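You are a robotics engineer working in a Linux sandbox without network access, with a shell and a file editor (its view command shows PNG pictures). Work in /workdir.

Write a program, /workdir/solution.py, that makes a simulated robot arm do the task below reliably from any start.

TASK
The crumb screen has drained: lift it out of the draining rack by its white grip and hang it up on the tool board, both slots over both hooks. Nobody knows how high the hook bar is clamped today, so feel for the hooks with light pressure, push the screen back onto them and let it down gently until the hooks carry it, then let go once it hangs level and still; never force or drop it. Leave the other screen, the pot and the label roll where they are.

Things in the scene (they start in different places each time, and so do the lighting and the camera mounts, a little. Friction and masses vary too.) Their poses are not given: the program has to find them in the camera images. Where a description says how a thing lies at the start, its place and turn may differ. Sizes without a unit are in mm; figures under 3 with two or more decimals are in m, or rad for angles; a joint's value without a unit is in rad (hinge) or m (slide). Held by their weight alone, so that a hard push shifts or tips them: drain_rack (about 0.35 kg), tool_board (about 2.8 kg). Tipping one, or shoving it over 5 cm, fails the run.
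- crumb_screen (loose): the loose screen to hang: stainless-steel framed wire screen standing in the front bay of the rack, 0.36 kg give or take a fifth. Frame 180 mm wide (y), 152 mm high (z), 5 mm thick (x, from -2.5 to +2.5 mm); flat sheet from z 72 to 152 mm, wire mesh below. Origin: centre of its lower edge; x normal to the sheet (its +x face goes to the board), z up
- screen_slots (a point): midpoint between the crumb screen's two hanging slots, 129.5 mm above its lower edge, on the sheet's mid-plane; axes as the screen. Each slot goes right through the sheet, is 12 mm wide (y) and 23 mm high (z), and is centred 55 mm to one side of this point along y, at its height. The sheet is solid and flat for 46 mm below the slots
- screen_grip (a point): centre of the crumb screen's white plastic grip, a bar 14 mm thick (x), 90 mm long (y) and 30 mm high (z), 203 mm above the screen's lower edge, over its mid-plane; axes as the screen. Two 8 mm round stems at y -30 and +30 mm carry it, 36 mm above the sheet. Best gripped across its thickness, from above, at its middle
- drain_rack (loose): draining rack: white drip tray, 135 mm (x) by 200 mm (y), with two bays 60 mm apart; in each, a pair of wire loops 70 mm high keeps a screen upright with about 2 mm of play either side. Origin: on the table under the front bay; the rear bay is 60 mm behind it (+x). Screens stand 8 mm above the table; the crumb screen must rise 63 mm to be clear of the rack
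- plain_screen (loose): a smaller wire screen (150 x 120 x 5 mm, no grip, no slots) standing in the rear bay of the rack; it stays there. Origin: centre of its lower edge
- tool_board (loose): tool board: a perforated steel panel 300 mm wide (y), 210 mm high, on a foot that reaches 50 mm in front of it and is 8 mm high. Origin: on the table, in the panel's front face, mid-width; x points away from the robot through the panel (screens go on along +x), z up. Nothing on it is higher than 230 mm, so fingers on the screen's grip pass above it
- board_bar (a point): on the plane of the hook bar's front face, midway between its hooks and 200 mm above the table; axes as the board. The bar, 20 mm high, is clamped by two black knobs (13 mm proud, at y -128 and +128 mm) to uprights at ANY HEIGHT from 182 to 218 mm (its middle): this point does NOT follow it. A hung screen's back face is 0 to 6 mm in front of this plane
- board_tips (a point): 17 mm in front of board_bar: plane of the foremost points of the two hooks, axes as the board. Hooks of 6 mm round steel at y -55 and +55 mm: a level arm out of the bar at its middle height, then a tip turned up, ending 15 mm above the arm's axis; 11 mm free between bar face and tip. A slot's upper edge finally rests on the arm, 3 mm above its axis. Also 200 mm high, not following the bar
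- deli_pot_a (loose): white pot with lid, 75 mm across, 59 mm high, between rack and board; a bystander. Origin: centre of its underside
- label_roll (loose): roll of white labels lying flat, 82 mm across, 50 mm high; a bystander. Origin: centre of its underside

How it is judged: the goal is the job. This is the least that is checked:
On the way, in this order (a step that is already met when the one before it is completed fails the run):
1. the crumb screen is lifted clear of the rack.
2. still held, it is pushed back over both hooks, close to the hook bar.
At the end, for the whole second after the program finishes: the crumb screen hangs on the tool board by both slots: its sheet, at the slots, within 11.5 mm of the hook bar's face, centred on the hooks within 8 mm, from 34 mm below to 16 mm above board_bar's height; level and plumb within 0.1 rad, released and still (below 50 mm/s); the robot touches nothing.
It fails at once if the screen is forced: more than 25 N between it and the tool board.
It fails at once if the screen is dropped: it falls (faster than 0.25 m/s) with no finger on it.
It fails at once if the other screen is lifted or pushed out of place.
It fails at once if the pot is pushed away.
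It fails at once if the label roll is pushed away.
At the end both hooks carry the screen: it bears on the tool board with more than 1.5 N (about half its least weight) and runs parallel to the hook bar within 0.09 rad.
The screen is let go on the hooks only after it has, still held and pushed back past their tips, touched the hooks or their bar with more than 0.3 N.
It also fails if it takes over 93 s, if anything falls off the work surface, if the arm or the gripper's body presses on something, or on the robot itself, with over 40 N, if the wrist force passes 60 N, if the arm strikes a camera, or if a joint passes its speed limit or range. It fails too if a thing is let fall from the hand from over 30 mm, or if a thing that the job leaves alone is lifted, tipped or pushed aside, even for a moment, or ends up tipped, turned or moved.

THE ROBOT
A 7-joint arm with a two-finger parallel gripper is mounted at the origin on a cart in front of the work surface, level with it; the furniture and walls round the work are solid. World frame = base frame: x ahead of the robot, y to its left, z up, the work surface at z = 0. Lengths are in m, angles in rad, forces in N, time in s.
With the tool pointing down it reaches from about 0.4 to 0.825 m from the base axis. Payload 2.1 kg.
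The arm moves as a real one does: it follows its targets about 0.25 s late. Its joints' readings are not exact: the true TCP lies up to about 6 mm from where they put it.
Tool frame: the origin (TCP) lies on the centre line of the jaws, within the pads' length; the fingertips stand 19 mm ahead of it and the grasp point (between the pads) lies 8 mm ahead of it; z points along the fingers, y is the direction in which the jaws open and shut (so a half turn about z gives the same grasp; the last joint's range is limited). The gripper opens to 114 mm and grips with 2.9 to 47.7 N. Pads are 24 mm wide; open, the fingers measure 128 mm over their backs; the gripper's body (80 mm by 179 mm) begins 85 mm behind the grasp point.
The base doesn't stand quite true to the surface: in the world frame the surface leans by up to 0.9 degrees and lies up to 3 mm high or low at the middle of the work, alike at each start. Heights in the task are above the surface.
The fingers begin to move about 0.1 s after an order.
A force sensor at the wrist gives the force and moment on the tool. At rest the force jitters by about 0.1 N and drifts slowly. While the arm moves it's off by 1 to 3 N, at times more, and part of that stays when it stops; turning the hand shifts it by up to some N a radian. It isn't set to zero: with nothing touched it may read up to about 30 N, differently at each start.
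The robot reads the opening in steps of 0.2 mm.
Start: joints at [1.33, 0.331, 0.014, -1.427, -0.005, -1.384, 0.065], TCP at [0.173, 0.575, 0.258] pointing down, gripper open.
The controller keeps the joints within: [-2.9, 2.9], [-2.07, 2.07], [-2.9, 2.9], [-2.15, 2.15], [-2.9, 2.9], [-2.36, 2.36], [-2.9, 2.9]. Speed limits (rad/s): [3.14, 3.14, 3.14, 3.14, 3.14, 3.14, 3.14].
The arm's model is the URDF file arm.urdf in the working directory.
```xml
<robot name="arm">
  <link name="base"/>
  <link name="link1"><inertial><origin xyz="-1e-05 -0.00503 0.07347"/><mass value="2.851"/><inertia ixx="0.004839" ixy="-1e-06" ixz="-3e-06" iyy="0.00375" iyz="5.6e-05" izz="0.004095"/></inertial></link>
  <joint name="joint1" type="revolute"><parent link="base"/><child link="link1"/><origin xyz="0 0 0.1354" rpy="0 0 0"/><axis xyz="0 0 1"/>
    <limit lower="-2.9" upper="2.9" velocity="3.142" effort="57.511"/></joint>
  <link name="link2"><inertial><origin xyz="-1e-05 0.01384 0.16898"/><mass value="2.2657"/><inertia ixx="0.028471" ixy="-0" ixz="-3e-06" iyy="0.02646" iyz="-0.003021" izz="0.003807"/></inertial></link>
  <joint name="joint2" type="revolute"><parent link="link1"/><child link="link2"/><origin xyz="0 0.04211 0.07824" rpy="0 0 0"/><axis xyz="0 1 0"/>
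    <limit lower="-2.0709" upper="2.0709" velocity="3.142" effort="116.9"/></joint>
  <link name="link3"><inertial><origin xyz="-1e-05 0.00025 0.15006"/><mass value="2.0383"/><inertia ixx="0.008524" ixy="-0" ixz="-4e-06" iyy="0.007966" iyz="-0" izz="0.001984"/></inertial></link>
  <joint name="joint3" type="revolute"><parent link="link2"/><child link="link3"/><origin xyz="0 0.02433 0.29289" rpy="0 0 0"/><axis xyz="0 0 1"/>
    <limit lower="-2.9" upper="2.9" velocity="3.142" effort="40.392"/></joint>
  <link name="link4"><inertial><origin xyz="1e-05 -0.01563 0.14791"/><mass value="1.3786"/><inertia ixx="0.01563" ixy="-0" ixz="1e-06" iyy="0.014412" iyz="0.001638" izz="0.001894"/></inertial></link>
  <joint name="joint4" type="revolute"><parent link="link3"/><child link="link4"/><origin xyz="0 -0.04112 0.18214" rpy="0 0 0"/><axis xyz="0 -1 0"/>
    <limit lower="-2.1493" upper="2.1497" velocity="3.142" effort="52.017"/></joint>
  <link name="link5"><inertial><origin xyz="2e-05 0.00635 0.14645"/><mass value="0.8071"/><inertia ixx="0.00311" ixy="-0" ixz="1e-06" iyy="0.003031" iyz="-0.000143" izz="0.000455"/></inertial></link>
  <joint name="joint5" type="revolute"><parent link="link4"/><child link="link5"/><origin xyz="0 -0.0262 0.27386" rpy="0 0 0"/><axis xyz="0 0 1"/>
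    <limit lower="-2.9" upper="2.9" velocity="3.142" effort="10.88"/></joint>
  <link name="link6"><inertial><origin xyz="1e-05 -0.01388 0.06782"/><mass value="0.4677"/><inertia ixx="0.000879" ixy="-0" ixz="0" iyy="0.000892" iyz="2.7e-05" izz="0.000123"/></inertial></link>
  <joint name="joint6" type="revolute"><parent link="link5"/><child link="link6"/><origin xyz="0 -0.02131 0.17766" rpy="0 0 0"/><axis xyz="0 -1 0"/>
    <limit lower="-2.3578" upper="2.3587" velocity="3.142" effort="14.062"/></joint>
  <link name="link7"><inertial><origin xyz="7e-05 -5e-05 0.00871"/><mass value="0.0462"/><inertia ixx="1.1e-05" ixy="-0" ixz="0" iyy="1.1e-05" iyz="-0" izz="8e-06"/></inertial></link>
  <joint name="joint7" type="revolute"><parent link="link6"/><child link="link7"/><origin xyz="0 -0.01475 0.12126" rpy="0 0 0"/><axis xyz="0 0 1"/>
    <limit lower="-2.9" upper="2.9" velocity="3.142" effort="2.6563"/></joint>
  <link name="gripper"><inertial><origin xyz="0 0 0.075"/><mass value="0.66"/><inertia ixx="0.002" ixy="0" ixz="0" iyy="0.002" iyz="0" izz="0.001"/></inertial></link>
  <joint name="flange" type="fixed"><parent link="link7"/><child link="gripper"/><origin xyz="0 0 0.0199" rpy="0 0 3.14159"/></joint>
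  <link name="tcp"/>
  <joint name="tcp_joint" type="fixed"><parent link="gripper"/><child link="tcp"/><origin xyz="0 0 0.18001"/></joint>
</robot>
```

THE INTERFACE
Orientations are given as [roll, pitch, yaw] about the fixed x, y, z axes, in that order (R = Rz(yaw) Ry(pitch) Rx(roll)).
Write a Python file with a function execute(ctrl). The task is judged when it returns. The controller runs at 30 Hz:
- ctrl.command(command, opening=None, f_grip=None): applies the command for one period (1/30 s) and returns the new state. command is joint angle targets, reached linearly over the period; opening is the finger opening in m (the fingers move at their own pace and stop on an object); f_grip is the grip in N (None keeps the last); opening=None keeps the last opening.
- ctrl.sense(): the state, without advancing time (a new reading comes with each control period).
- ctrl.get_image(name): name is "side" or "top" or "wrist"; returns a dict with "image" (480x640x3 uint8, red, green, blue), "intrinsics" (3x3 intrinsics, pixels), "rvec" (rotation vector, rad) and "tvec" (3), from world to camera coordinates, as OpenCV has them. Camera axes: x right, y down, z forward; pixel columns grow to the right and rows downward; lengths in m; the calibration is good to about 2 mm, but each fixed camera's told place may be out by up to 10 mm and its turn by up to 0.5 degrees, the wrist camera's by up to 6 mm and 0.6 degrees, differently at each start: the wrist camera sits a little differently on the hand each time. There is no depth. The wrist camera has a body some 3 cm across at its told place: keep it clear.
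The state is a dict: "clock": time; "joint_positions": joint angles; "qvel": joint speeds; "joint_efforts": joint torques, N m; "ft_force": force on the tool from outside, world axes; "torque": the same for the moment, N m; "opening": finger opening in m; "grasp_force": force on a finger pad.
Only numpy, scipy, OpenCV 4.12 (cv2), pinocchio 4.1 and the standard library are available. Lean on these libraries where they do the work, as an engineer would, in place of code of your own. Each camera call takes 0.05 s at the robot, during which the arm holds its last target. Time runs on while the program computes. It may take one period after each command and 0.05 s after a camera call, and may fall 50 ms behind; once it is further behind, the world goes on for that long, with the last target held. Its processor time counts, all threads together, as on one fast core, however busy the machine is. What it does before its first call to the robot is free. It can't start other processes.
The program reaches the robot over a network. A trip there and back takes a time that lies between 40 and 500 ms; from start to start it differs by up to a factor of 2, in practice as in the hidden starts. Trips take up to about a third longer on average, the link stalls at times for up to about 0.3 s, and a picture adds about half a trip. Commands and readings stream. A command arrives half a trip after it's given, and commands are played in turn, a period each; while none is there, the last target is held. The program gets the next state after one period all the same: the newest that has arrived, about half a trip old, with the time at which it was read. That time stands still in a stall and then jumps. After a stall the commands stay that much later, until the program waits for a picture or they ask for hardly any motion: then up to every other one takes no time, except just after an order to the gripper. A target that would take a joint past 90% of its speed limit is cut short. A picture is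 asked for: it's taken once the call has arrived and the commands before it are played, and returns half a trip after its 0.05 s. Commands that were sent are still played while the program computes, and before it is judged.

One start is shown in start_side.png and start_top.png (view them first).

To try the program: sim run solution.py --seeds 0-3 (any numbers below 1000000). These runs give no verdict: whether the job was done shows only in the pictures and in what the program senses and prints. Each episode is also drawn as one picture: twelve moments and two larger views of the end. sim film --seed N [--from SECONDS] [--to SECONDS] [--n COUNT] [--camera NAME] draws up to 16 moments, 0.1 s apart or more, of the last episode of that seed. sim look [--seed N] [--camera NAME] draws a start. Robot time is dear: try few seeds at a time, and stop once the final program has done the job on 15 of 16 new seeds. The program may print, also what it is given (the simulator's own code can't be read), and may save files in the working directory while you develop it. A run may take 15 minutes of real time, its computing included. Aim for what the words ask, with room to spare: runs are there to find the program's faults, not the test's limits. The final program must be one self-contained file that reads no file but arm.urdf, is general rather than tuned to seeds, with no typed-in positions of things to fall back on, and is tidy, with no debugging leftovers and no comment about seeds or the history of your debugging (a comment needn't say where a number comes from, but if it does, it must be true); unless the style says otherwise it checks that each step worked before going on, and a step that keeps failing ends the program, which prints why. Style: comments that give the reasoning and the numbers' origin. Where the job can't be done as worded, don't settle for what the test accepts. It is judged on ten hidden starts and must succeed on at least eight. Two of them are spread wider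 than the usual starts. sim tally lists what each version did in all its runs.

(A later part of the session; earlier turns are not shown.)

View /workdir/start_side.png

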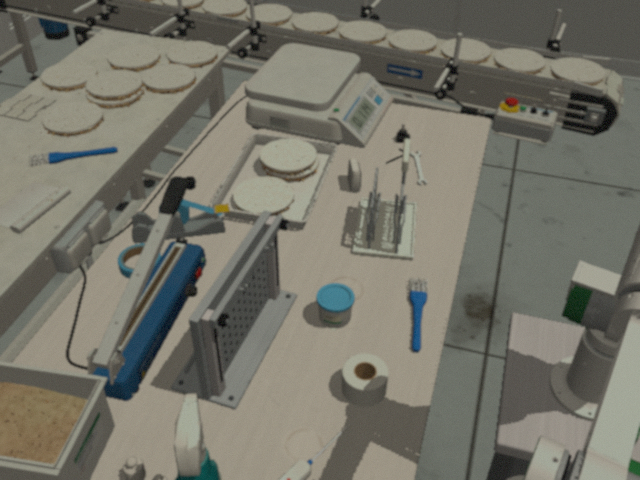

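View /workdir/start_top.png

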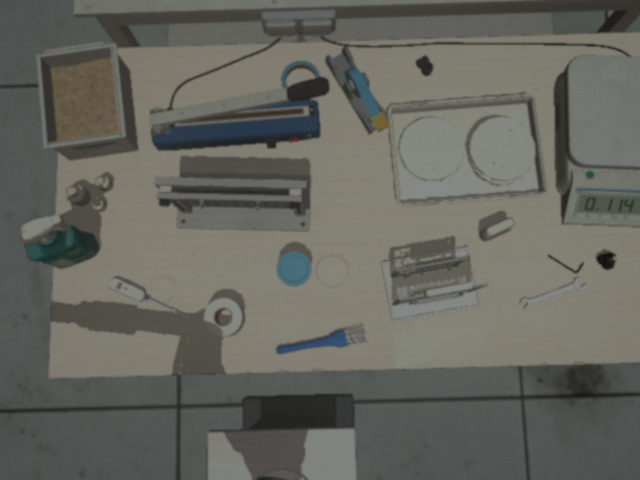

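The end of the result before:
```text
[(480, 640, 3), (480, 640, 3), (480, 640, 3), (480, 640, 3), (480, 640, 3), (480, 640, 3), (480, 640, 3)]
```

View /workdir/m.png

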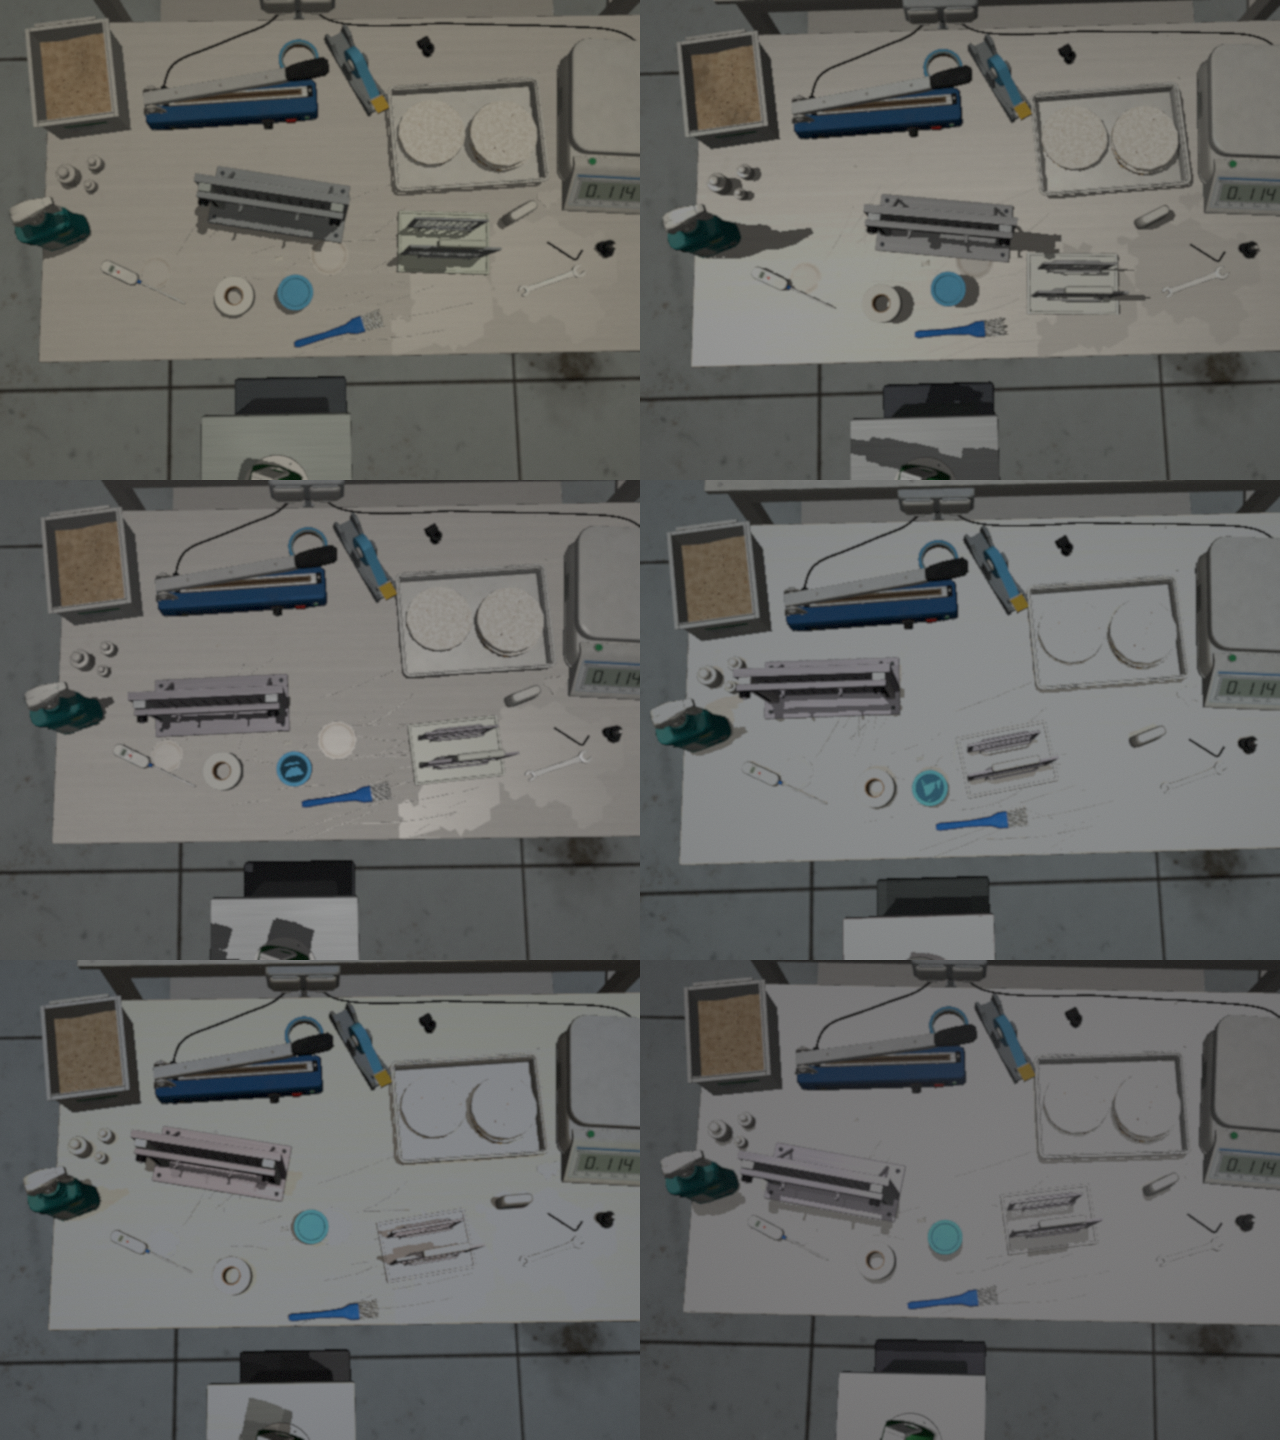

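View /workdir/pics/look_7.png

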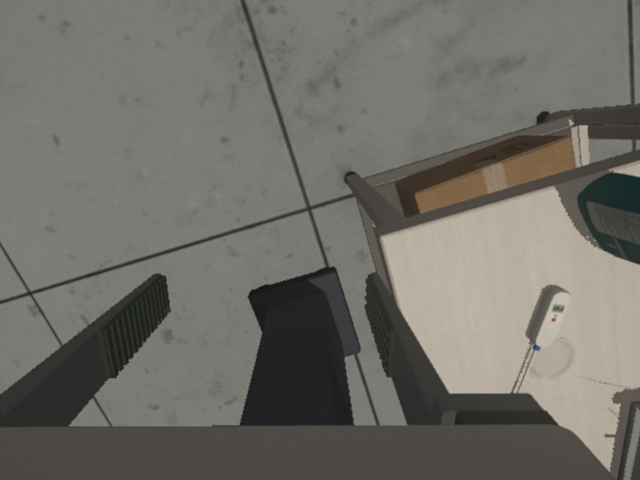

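```bash
cd /workdir; mkdir -p dev data; cat > dev/p0.py <<'E'
import numpy as np, cv2, pinocchio as pin, pickle
np.set_printoptions(precision=4,suppress=True)
def execute(ctrl):
    m=pin.buildModelFromUrdf('arm.urdf');d=m.createData();f=m.getFrameId('tcp')
    s=ctrl.sense();print(s)
    pin.framesForwardKinematics(m,d,np.array(s['joint_positions']));T=d.oMf[f].homogeneous
    print(T)
    out={}
    for n in ['top','side','wrist']:
        im=ctrl.get_image(n);out[n]=im
        C=np.eye(4);C[:3,:3]=cv2.Rodrigues(np.array(im['rvec']))[0];C[:3,3]=im['tvec'];C=np.linalg.inv(C)
        print(n,im['intrinsics'],'\n',C, ctrl.sense()['clock'], im.keys())
    print(np.linalg.inv(T)@C)
    pickle.dump(out,open('data/p0.pkl','wb'))
E
sim run dev/p0.py --seeds 1; ls data pics
```

```text
seed 1: ran (2.28 s)
  peaks (forces smoothed over 0.04 s; joint_speed as a share of its limit): {'wrist_N': 0.04, 'joint_speed': 0.0}
  printed:
    {'clock': 0.0, 'joint_positions': array([ 1.3299,  0.3306,  0.0174, -1.4273, -0.0001, -1.3803,  0.0668]), 'qvel': array([-0.0017, -0.0004,  0.0022,  0.0024,  0.0015,  0.0013,  0.0009]), 'joint_efforts': array([  0.051 , -24.3769,  -0.8852,  12.5028,  -0.3715,  -0.0191,
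             0.0458]), 'ft_force': array([  1.6465, -10.1043,  -4.6342]), 'torque': array([-0.1108,  0.0231, -0.113 ]), 'grasp_force': 0.0, 'opening': 0.113484}
    [[ 0.2872  0.9578 -0.0046  0.1699]
     [ 0.9579 -0.2872  0.0046  0.5767]
     [ 0.0031 -0.0058 -1.      0.2572]
     [ 0.      0.      0.      1.    ]]
    top [[657.0124   0.     324.0434]
     [  0.     657.0124 235.2435]
     [  0.       0.       1.    ]] 
     [[-0.019  -0.9914  0.1292  0.3398]
     [-0.9997  0.0206  0.0107 -0.1132]
     [-0.0132 -0.129  -0.9916  1.432 ]
     [ 0.      0.      0.      1.    ]] 0.2333 dict_keys(['image', 'intrinsics', 'rvec', 'tvec'])
    side [[684.6687   0.     324.1038]
     [  0.     684.6687 233.7368]
     [  0.       0.       1.    ]] 
     [[-0.9684 -0.1565  0.1943  0.2573]
     [-0.2493  0.6359 -0.7304  0.8648]
     [-0.0093 -0.7558 -0.6548  1.0147]
     [ 0.      0.      0.      1.    ]] 0.5667 dict_keys(['image', 'intrinsics', 'rvec', 'tvec'])
    wrist [[336.172    0.     313.0962]
     [  0.     336.172  233.9023]
     [  0.       0.       1.    ]] 
     [[ 0.9577 -0.2753 -0.0843  0.2169]
     [-0.2879 -0.9211 -0.262   0.6481]
     [-0.0056  0.2752 -0.9614  0.4171]
     [ 0.      0.      0.      1.    ]] 0.8917 dict_keys(['image', 'intrinsics', 'rvec', 'tvec'])
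    [[-0.0007 -0.9605 -0.2782  0.0824]
     [ 1.     -0.0007  0.      0.0236]
     [-0.0002 -0.2782  0.9605 -0.1598]
     [ 0.      0.      0.      1.    ]]
1 run
data:
p0.pkl

pics:
look_1.png
look_2.png
look_3.png
look_4.png
look_5.png
look_6.png
look_7.png
```

```bash
cd /workdir; cat > dev/a.py <<'E'
import numpy as np, cv2, pickle
o=pickle.load(open('data/p0.pkl','rb'))
im=o['top'];R=cv2.Rodrigues(np.array(im['rvec']))[0];t=np.array(im['tvec']);K=np.array(im['intrinsics'])
def bp(u,v,z):
    c=-R.T@t;d=R.T@np.linalg.solve(K,[u,v,1]);return c+d*(z-c[2])/d[2]
for p in [(207,230,.008),(342,247,.008),(350,176,0.008),(397,213,0),(487,213,0),(487,273,0),(397,273,0)]:print(bp(*p))
a=cv2.resize(im['image'][140:320,180:520,::-1],None,fx=4,fy=4,interpolation=cv2.INTER_CUBIC)
b=cv2.resize(o['side']['image'][80:400,160:500,::-1],None,fx=4,fy=4,interpolation=cv2.INTER_CUBIC)
cv2.imwrite('m.png',cv2.convertScaleAbs(np.vstack([a,b]),alpha=1.5))
E
python3 dev/a.py
```

View /workdir/m.png

```text
[0.5423165  0.15853471 0.008     ]
[ 0.49874656 -0.1365723   0.008     ]
[ 0.65625066 -0.15780711  0.008     ]
[ 0.57254672 -0.25959366  0.        ]
[ 0.5683558  -0.45731809  0.        ]
[ 0.43630899 -0.450591    0.        ]
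[ 0.44021136 -0.25518271  0.        ]
```

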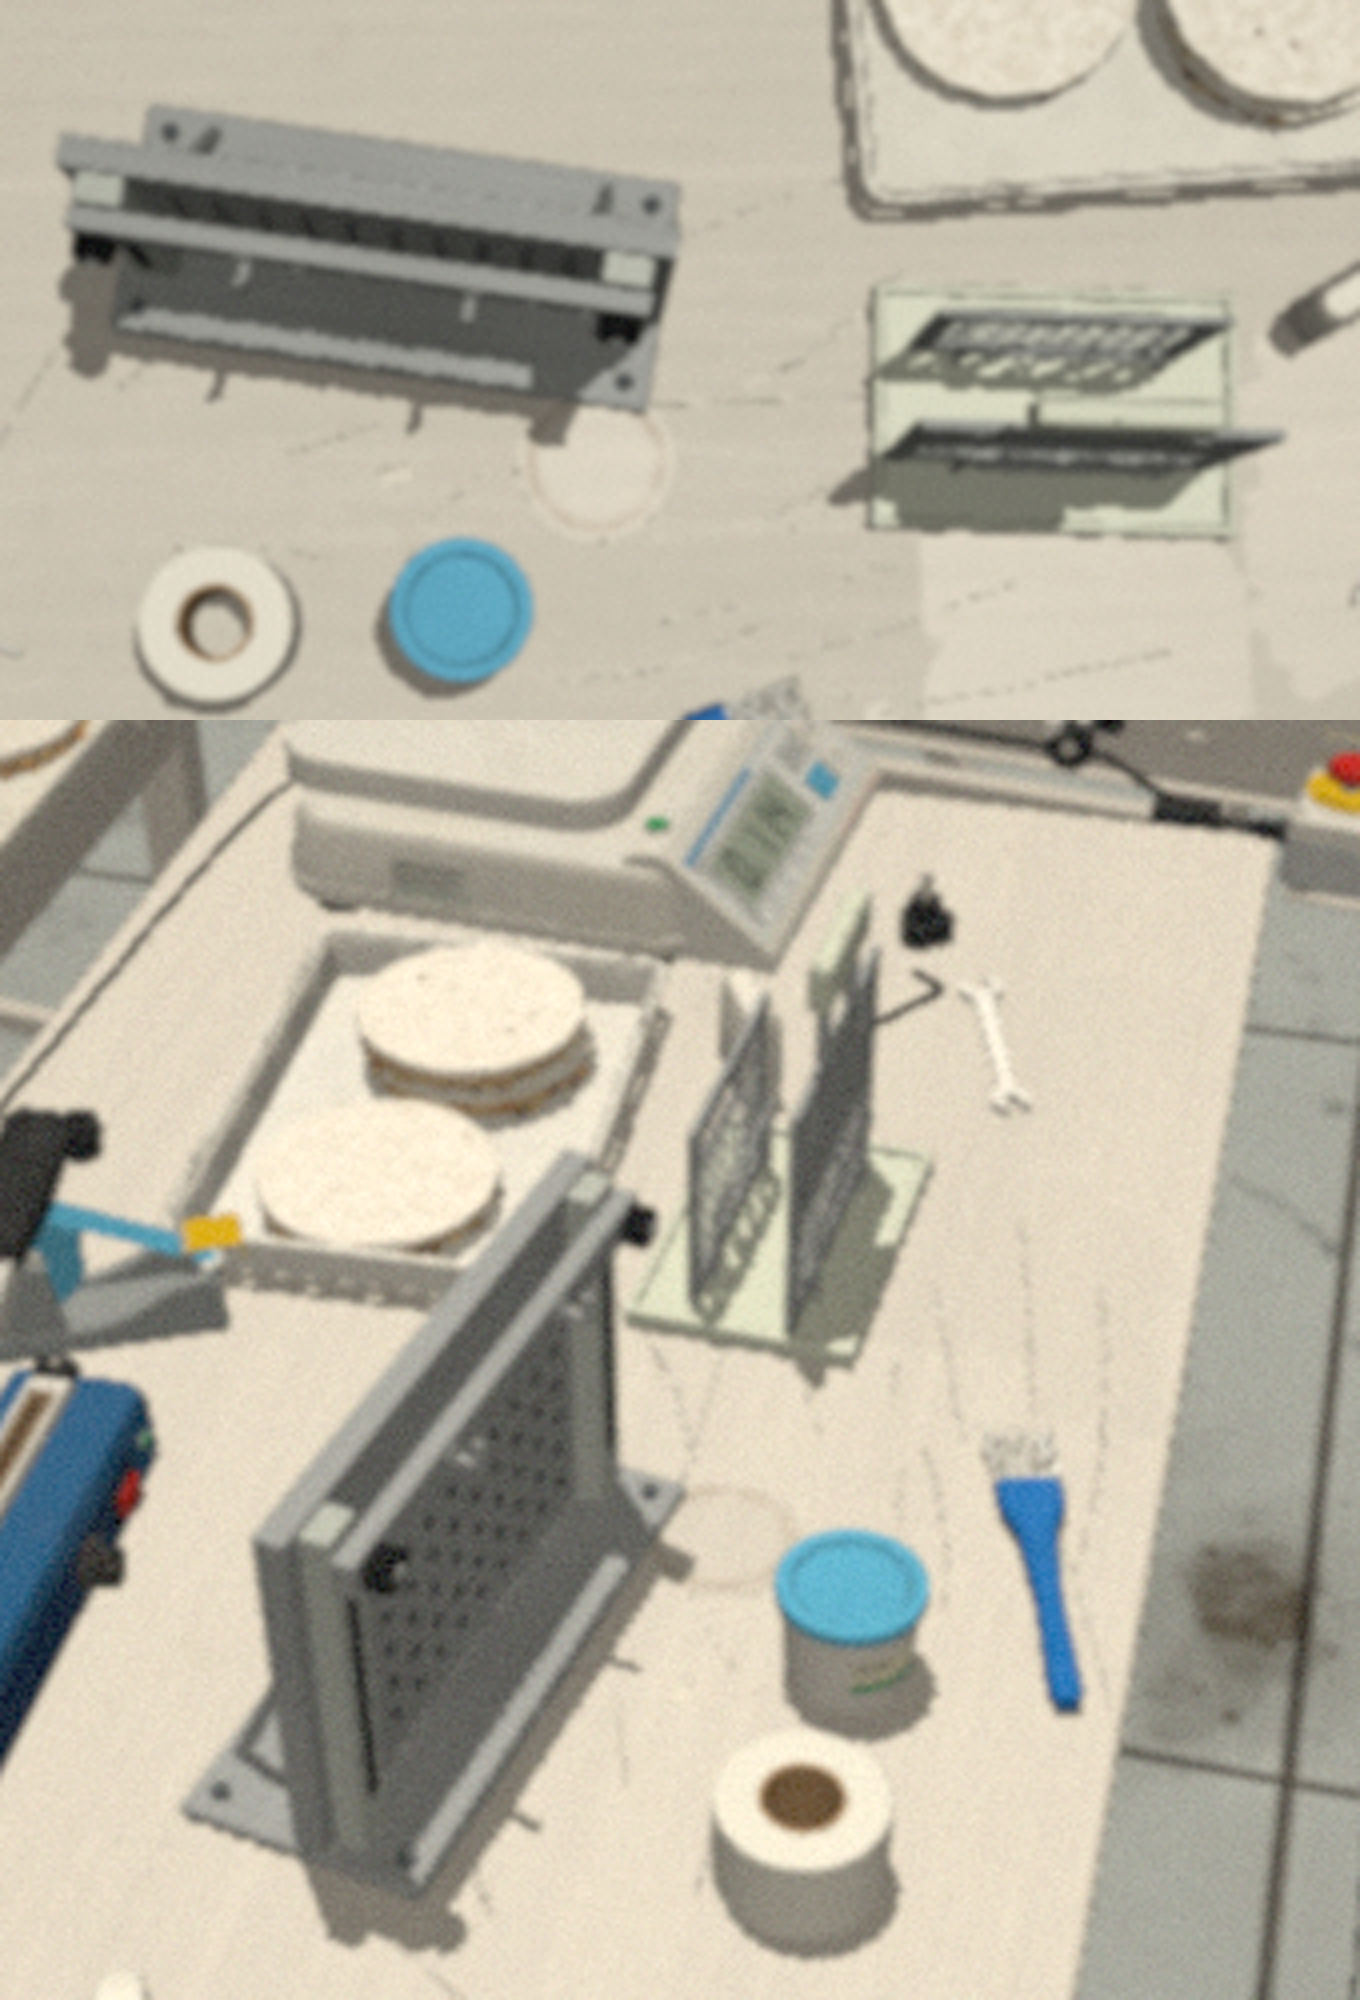

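```bash
cd /workdir; cat > dev/p1.py <<'E'
import numpy as np, cv2, pinocchio as pin, pickle
from scipy.spatial.transform import Rotation as Rot
np.set_printoptions(precision=4,suppress=True)
m=pin.buildModelFromUrdf('arm.urdf');d=m.createData();f=m.getFrameId('tcp')
def fk(q):
    pin.framesForwardKinematics(m,d,np.array(q));return d.oMf[f].homogeneous.copy()
def ik(T,q):
    q=q.copy()
    for i in range(200):
        C=fk(q);e=np.r_[T[:3,3]-C[:3,3],pin.log3(T[:3,:3]@C[:3,:3].T),-q[2]]
        J=np.vstack([pin.computeFrameJacobian(m,d,q,f,pin.LOCAL_WORLD_ALIGNED),np.eye(7)[2]])
        dq=np.linalg.solve(J.T@J+1e-6*np.eye(7),J.T@e);q+=dq*min(1,.2/(abs(dq).max()+1e-12))
        if abs(e).max()<1e-7:break
    return q
def pose(p,yaw,tilt=0,roll=0):
    T=np.eye(4);T[:3,3]=p
    T[:3,:3]=Rot.from_euler('ZYX',[yaw,-tilt,roll]).as_matrix()@np.array([[0,1,0],[1,0,0],[0,0,-1.]]);return T
def flip(T,a=np.pi):
    F=np.eye(4);F[:3,:3]=Rot.from_euler('z',a).as_matrix();return T@F
P=[pose([.45,0.06,.30],-.147),flip(pose([.44,0.02,.32],-.147,.25),np.pi/2),flip(pose([.44,0.06,.28],-.147,.2)),flip(pose([.52,0.02,.28],-.147)),
 flip(pose([.38,-.355,.29],0,.3),np.pi/2),flip(pose([.37,-.32,.28],0,.2)),flip(pose([.48,-.355,.28],0))]
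def execute(ctrl):
    q=np.array(ctrl.sense()['joint_positions']);out=[];log=[]
    for T in P:
        g=ik(T,q);n=int(30*max(1.2,abs(g-q).max()/.8))
        for i in range(1,n+1):
            s=i/n;c=q+(g-q)*s**3*(10-15*s+6*s*s);log.append((c,ctrl.command(c)))
        q=g
        for i in range(25):log.append((q,ctrl.command(q)))
        im=ctrl.get_image('wrist');im['q']=ctrl.sense()['joint_positions'];im['qc']=q;out.append(im)
        C=np.eye(4);C[:3,:3]=cv2.Rodrigues(np.array(im['rvec']))[0];C[:3,3]=im['tvec'];C=np.linalg.inv(C)
        X=np.linalg.inv(fk(im['q']))@C
        print(im['q']-q,X[:3,3],Rot.from_matrix(X[:3,:3]).as_rotvec())
    pickle.dump((out,log),open('data/p1.pkl','wb'))
if __name__=='__main__':
    q=np.array([1.33, 0.331, 0.014, -1.427, -0.005, -1.384, 0.065])
    for T in P:q=ik(T,q);print(q)
E
python3 dev/p1.py
```

```text
[ 0.214   0.0127  0.     -1.7081  0.     -1.4208 -1.2098]
[ 0.1889 -0.1862 -0.     -1.8733 -0.087  -1.2192  0.3563]
[ 0.2781 -0.1289 -0.     -1.9073 -0.0887 -1.1819  2.0221]
[ 0.1095  0.1585  0.     -1.5939 -0.     -1.3892  1.8273]
[-0.8151  0.0246 -0.     -1.7321  0.2342 -1.1856 -0.8817]
[-0.7247 -0.0006 -0.     -1.7697  0.1405 -1.225   0.8082]
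[-0.5749  0.3187  0.     -1.3934 -0.     -1.4295  0.9959]
```

```bash
cd /workdir; sim run dev/p1.py --seeds 1; python3 -c "
import cv2,numpy as np,pickle
o,l=pickle.load(open('data/p1.pkl','rb'))
I=[cv2.convertScaleAbs(i['image'][...,::-1],alpha=1.3) for i in o];I.append(I[0]*0)
cv2.imwrite('m.png',np.vstack([np.hstack(I[k:k+2]) for k in (0,2,4,6)]))"
```

View /workdir/m.png

```text
seed 1: ran (22.95 s)
  peaks (forces smoothed over 0.04 s; joint_speed as a share of its limit): {'wrist_N': 1.4, 'joint_speed': 0.49}
  printed:
    [ 0.0011  0.0001  0.0014  0.0001  0.0002  0.0019 -0.0001] [ 0.0838  0.0233 -0.1598] [-0.2217 -0.2194  1.5577]
    [ 0.      0.     -0.0001  0.      0.     -0.0001  0.0005] [ 0.0824  0.0237 -0.1597] [-0.2216 -0.2214  1.5602]
    [ 0.0001  0.      0.      0.     -0.      0.     -0.0009] [ 0.0824  0.0236 -0.1597] [-0.2215 -0.2212  1.5594]
    [ 0.0001 -0.      0.     -0.      0.0001  0.0001  0.    ] [ 0.0822  0.0236 -0.1597] [-0.2214 -0.2214  1.5597]
    [-0.     -0.     -0.0006  0.     -0.0001 -0.0001 -0.    ] [ 0.0824  0.0236 -0.1597] [-0.2215 -0.2213  1.56  ]
    [ 0.0001  0.     -0.      0.     -0.      0.     -0.0008] [ 0.0824  0.0235 -0.1597] [-0.2215 -0.2213  1.5593]
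    [-0.     -0.      0.     -0.      0.      0.0001  0.    ] [ 0.0824  0.0236 -0.1597] [-0.2214 -0.2213  1.5601]
seed 1 drawn, picture: /workdir/pics/film_2_1.png
1 run
```

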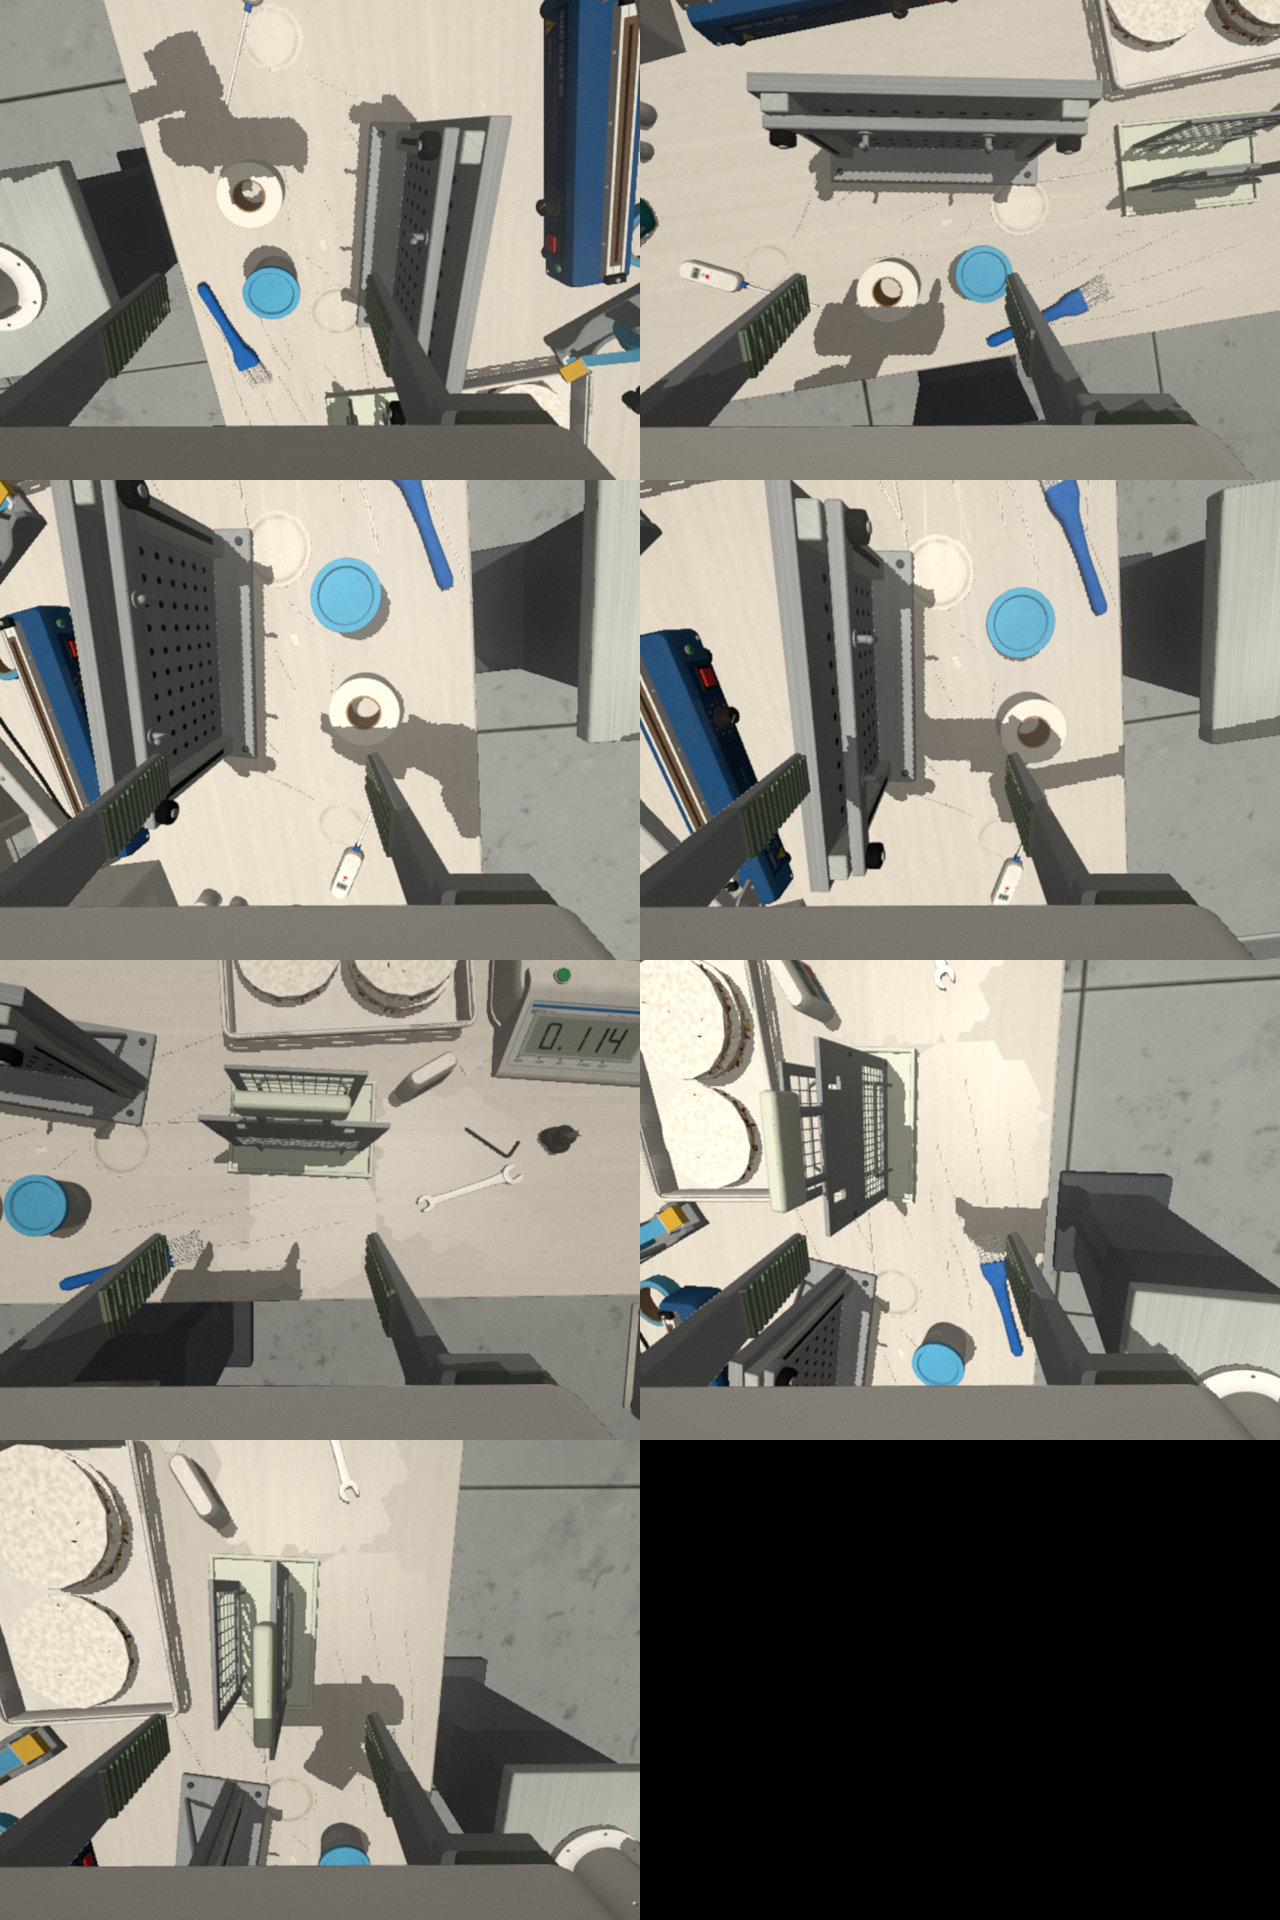

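```bash
cd /workdir; python3 -c "
import cv2,numpy as np,pickle
o,l=pickle.load(open('data/p1.pkl','rb'))
def z(i,x0,x1,y0,y1,k=4):return cv2.resize(cv2.convertScaleAbs(o[i]['image'][y0:y1,x0:x1,::-1],alpha=1.6),None,fx=k,fy=k,interpolation=cv2.INTER_CUBIC)
cv2.imwrite('m.png',np.hstack([z(2,40,280,0,430),z(3,110,300,0,430)]))
cv2.imwrite('m2.png',np.vstack([z(1,90,480,50,220),np.hstack([z(5,100,300,60,330),z(6,170,360,80,350)])]))
np.set_printoptions(precision=3,suppress=True,linewidth=150)
for c,s in l[150:330:3]:print(s['clock'],s['ft_force'],s['torque'],np.abs(s['qvel']).max().round(2))
"
```

View /workdir/m.png

View /workdir/m2.png

```text
5.25 [-5.825 -9.292 -5.613] [ 0.04   0.228 -0.19 ] 0.01
5.375 [-5.808 -9.458 -5.585] [ 0.055  0.216 -0.191] 0.01
5.8 [-5.822 -9.475 -5.368] [ 0.047  0.227 -0.191] 0.0
5.9167 [-5.85  -9.62  -5.436] [ 0.027  0.226 -0.183] 0.0
5.9917 [-5.985 -9.497 -5.439] [ 0.041  0.223 -0.195] 0.0
6.1 [-5.889 -9.467 -5.267] [ 0.044  0.207 -0.192] 0.0
6.2083 [-5.869 -9.438 -5.286] [ 0.038  0.218 -0.193] 0.05
6.3083 [-5.766 -9.497 -5.437] [ 0.037  0.215 -0.188] 0.14
6.4083 [-5.867 -9.333 -5.246] [ 0.041  0.227 -0.186] 0.26
6.5083 [-5.822 -9.546 -5.459] [ 0.025  0.221 -0.185] 0.38
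6.6167 [-6.226 -8.937 -5.778] [ 0.051  0.232 -0.187] 0.58
6.6917 [-6.676 -9.477 -4.988] [ 0.049  0.201 -0.186] 0.71
6.8167 [-6.563 -8.429 -6.441] [ 0.05   0.208 -0.174] 0.99
6.9167 [-7.446 -7.737 -5.866] [ 0.054  0.205 -0.179] 1.18
7.0167 [-7.039 -7.71  -5.792] [ 0.067  0.2   -0.164] 1.32
7.1083 [-7.321 -6.07  -5.386] [ 0.073  0.195 -0.164] 1.41
7.2 [-7.653 -6.029 -6.114] [ 0.052  0.179 -0.163] 1.45
7.3167 [-7.402 -6.146 -5.76 ] [ 0.061  0.175 -0.14 ] 1.44
7.4083 [-7.259 -5.503 -5.559] [ 0.073  0.165 -0.138] 1.38
7.475 [-6.719 -4.566 -4.862] [ 0.077  0.149 -0.127] 1.31
7.6083 [-6.759 -3.831 -6.095] [ 0.076  0.144 -0.106] 1.12
7.7167 [-6.189 -3.369 -5.297] [ 0.067  0.138 -0.092] 0.94
7.8083 [-6.349 -2.743 -5.073] [ 0.063  0.141 -0.09 ] 0.77
7.9167 [-6.291 -3.018 -5.269] [ 0.074  0.13  -0.08 ] 0.48
8.0 [-5.918 -2.454 -5.23 ] [ 0.054  0.123 -0.081] 0.35
8.075 [-6.04  -2.313 -5.265] [ 0.063  0.136 -0.071] 0.22
8.2 [-5.549 -2.19  -5.597] [ 0.07   0.121 -0.082] 0.09
8.2833 [-5.821 -2.378 -5.379] [ 0.067  0.126 -0.069] 0.04
8.4083 [-5.61  -2.474 -5.374] [ 0.062  0.114 -0.067] 0.01
8.5167 [-5.825 -2.493 -5.326] [ 0.079  0.122 -0.068] 0.04
8.6083 [-5.67  -2.41  -5.436] [ 0.07   0.118 -0.071] 0.03
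9.0417 [-5.718 -2.491 -5.43 ] [ 0.064  0.114 -0.057] 0.0
9.1417 [-5.609 -2.41  -5.373] [ 0.054  0.114 -0.073] 0.0
9.2583 [-5.681 -2.452 -5.317] [ 0.056  0.119 -0.067] 0.0
9.3583 [-5.766 -2.556 -5.348] [ 0.062  0.119 -0.071] 0.01
9.4583 [-5.511 -2.27  -5.456] [ 0.072  0.087 -0.058] 0.04
9.5667 [-5.776 -2.169 -5.328] [ 0.067  0.144 -0.048] 0.13
9.6583 [-5.891 -2.584 -5.443] [ 0.073  0.127 -0.063] 0.23
9.7417 [-5.564 -2.409 -5.013] [ 0.072  0.118 -0.063] 0.31
9.8167 [-5.165 -2.432 -4.745] [ 0.073  0.096 -0.062] 0.37
9.9167 [-5.762 -2.3   -5.286] [ 0.06   0.088 -0.074] 0.43
10.0583 [-4.854 -2.335 -4.599] [ 0.021  0.044 -0.066] 0.44
10.1583 [-5.365 -2.469 -4.417] [ 0.057  0.022 -0.071] 0.4
10.2667 [-4.468 -2.841 -4.213] [ 0.033  0.006 -0.065] 0.31
10.3667 [-4.824 -2.659 -4.496] [ 0.033  0.018 -0.069] 0.21
10.45 [-4.926 -2.417 -4.136] [ 0.041 -0.004 -0.052] 0.13
10.5333 [-4.966 -2.721 -4.865] [ 0.018  0.008 -0.072] 0.07
10.65 [-4.912 -2.457 -4.68 ] [ 0.029 -0.012 -0.067] 0.03
10.7333 [-4.975 -2.547 -4.691] [ 0.039 -0.006 -0.049] 0.02
10.8667 [-5.165 -2.438 -4.605] [ 0.025 -0.004 -0.06 ] 0.02
10.9417 [-4.896 -2.267 -4.511] [ 0.035 -0.004 -0.054] 0.01
11.3917 [-4.758 -2.466 -4.701] [ 0.021  0.001 -0.058] 0.0
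11.5 [-4.869 -2.465 -4.672] [ 0.032  0.005 -0.071] 0.0
11.6083 [-4.961 -2.462 -4.622] [ 0.032 -0.008 -0.061] 0.0
11.6917 [-4.904 -2.469 -4.675] [ 0.038 -0.001 -0.071] 0.0
11.8083 [-4.952 -2.417 -4.728] [ 0.031 -0.019 -0.062] 0.01
11.9083 [-4.948 -2.347 -4.488] [ 0.053  0.    -0.053] 0.04
11.9833 [-4.751 -2.706 -4.652] [ 0.038  0.003 -0.06 ] 0.08
12.1 [-4.614 -2.128 -5.005] [ 0.038 -0.014 -0.067] 0.16
12.1833 [-5.115 -2.254 -4.427] [ 0.049 -0.015 -0.052] 0.24
```

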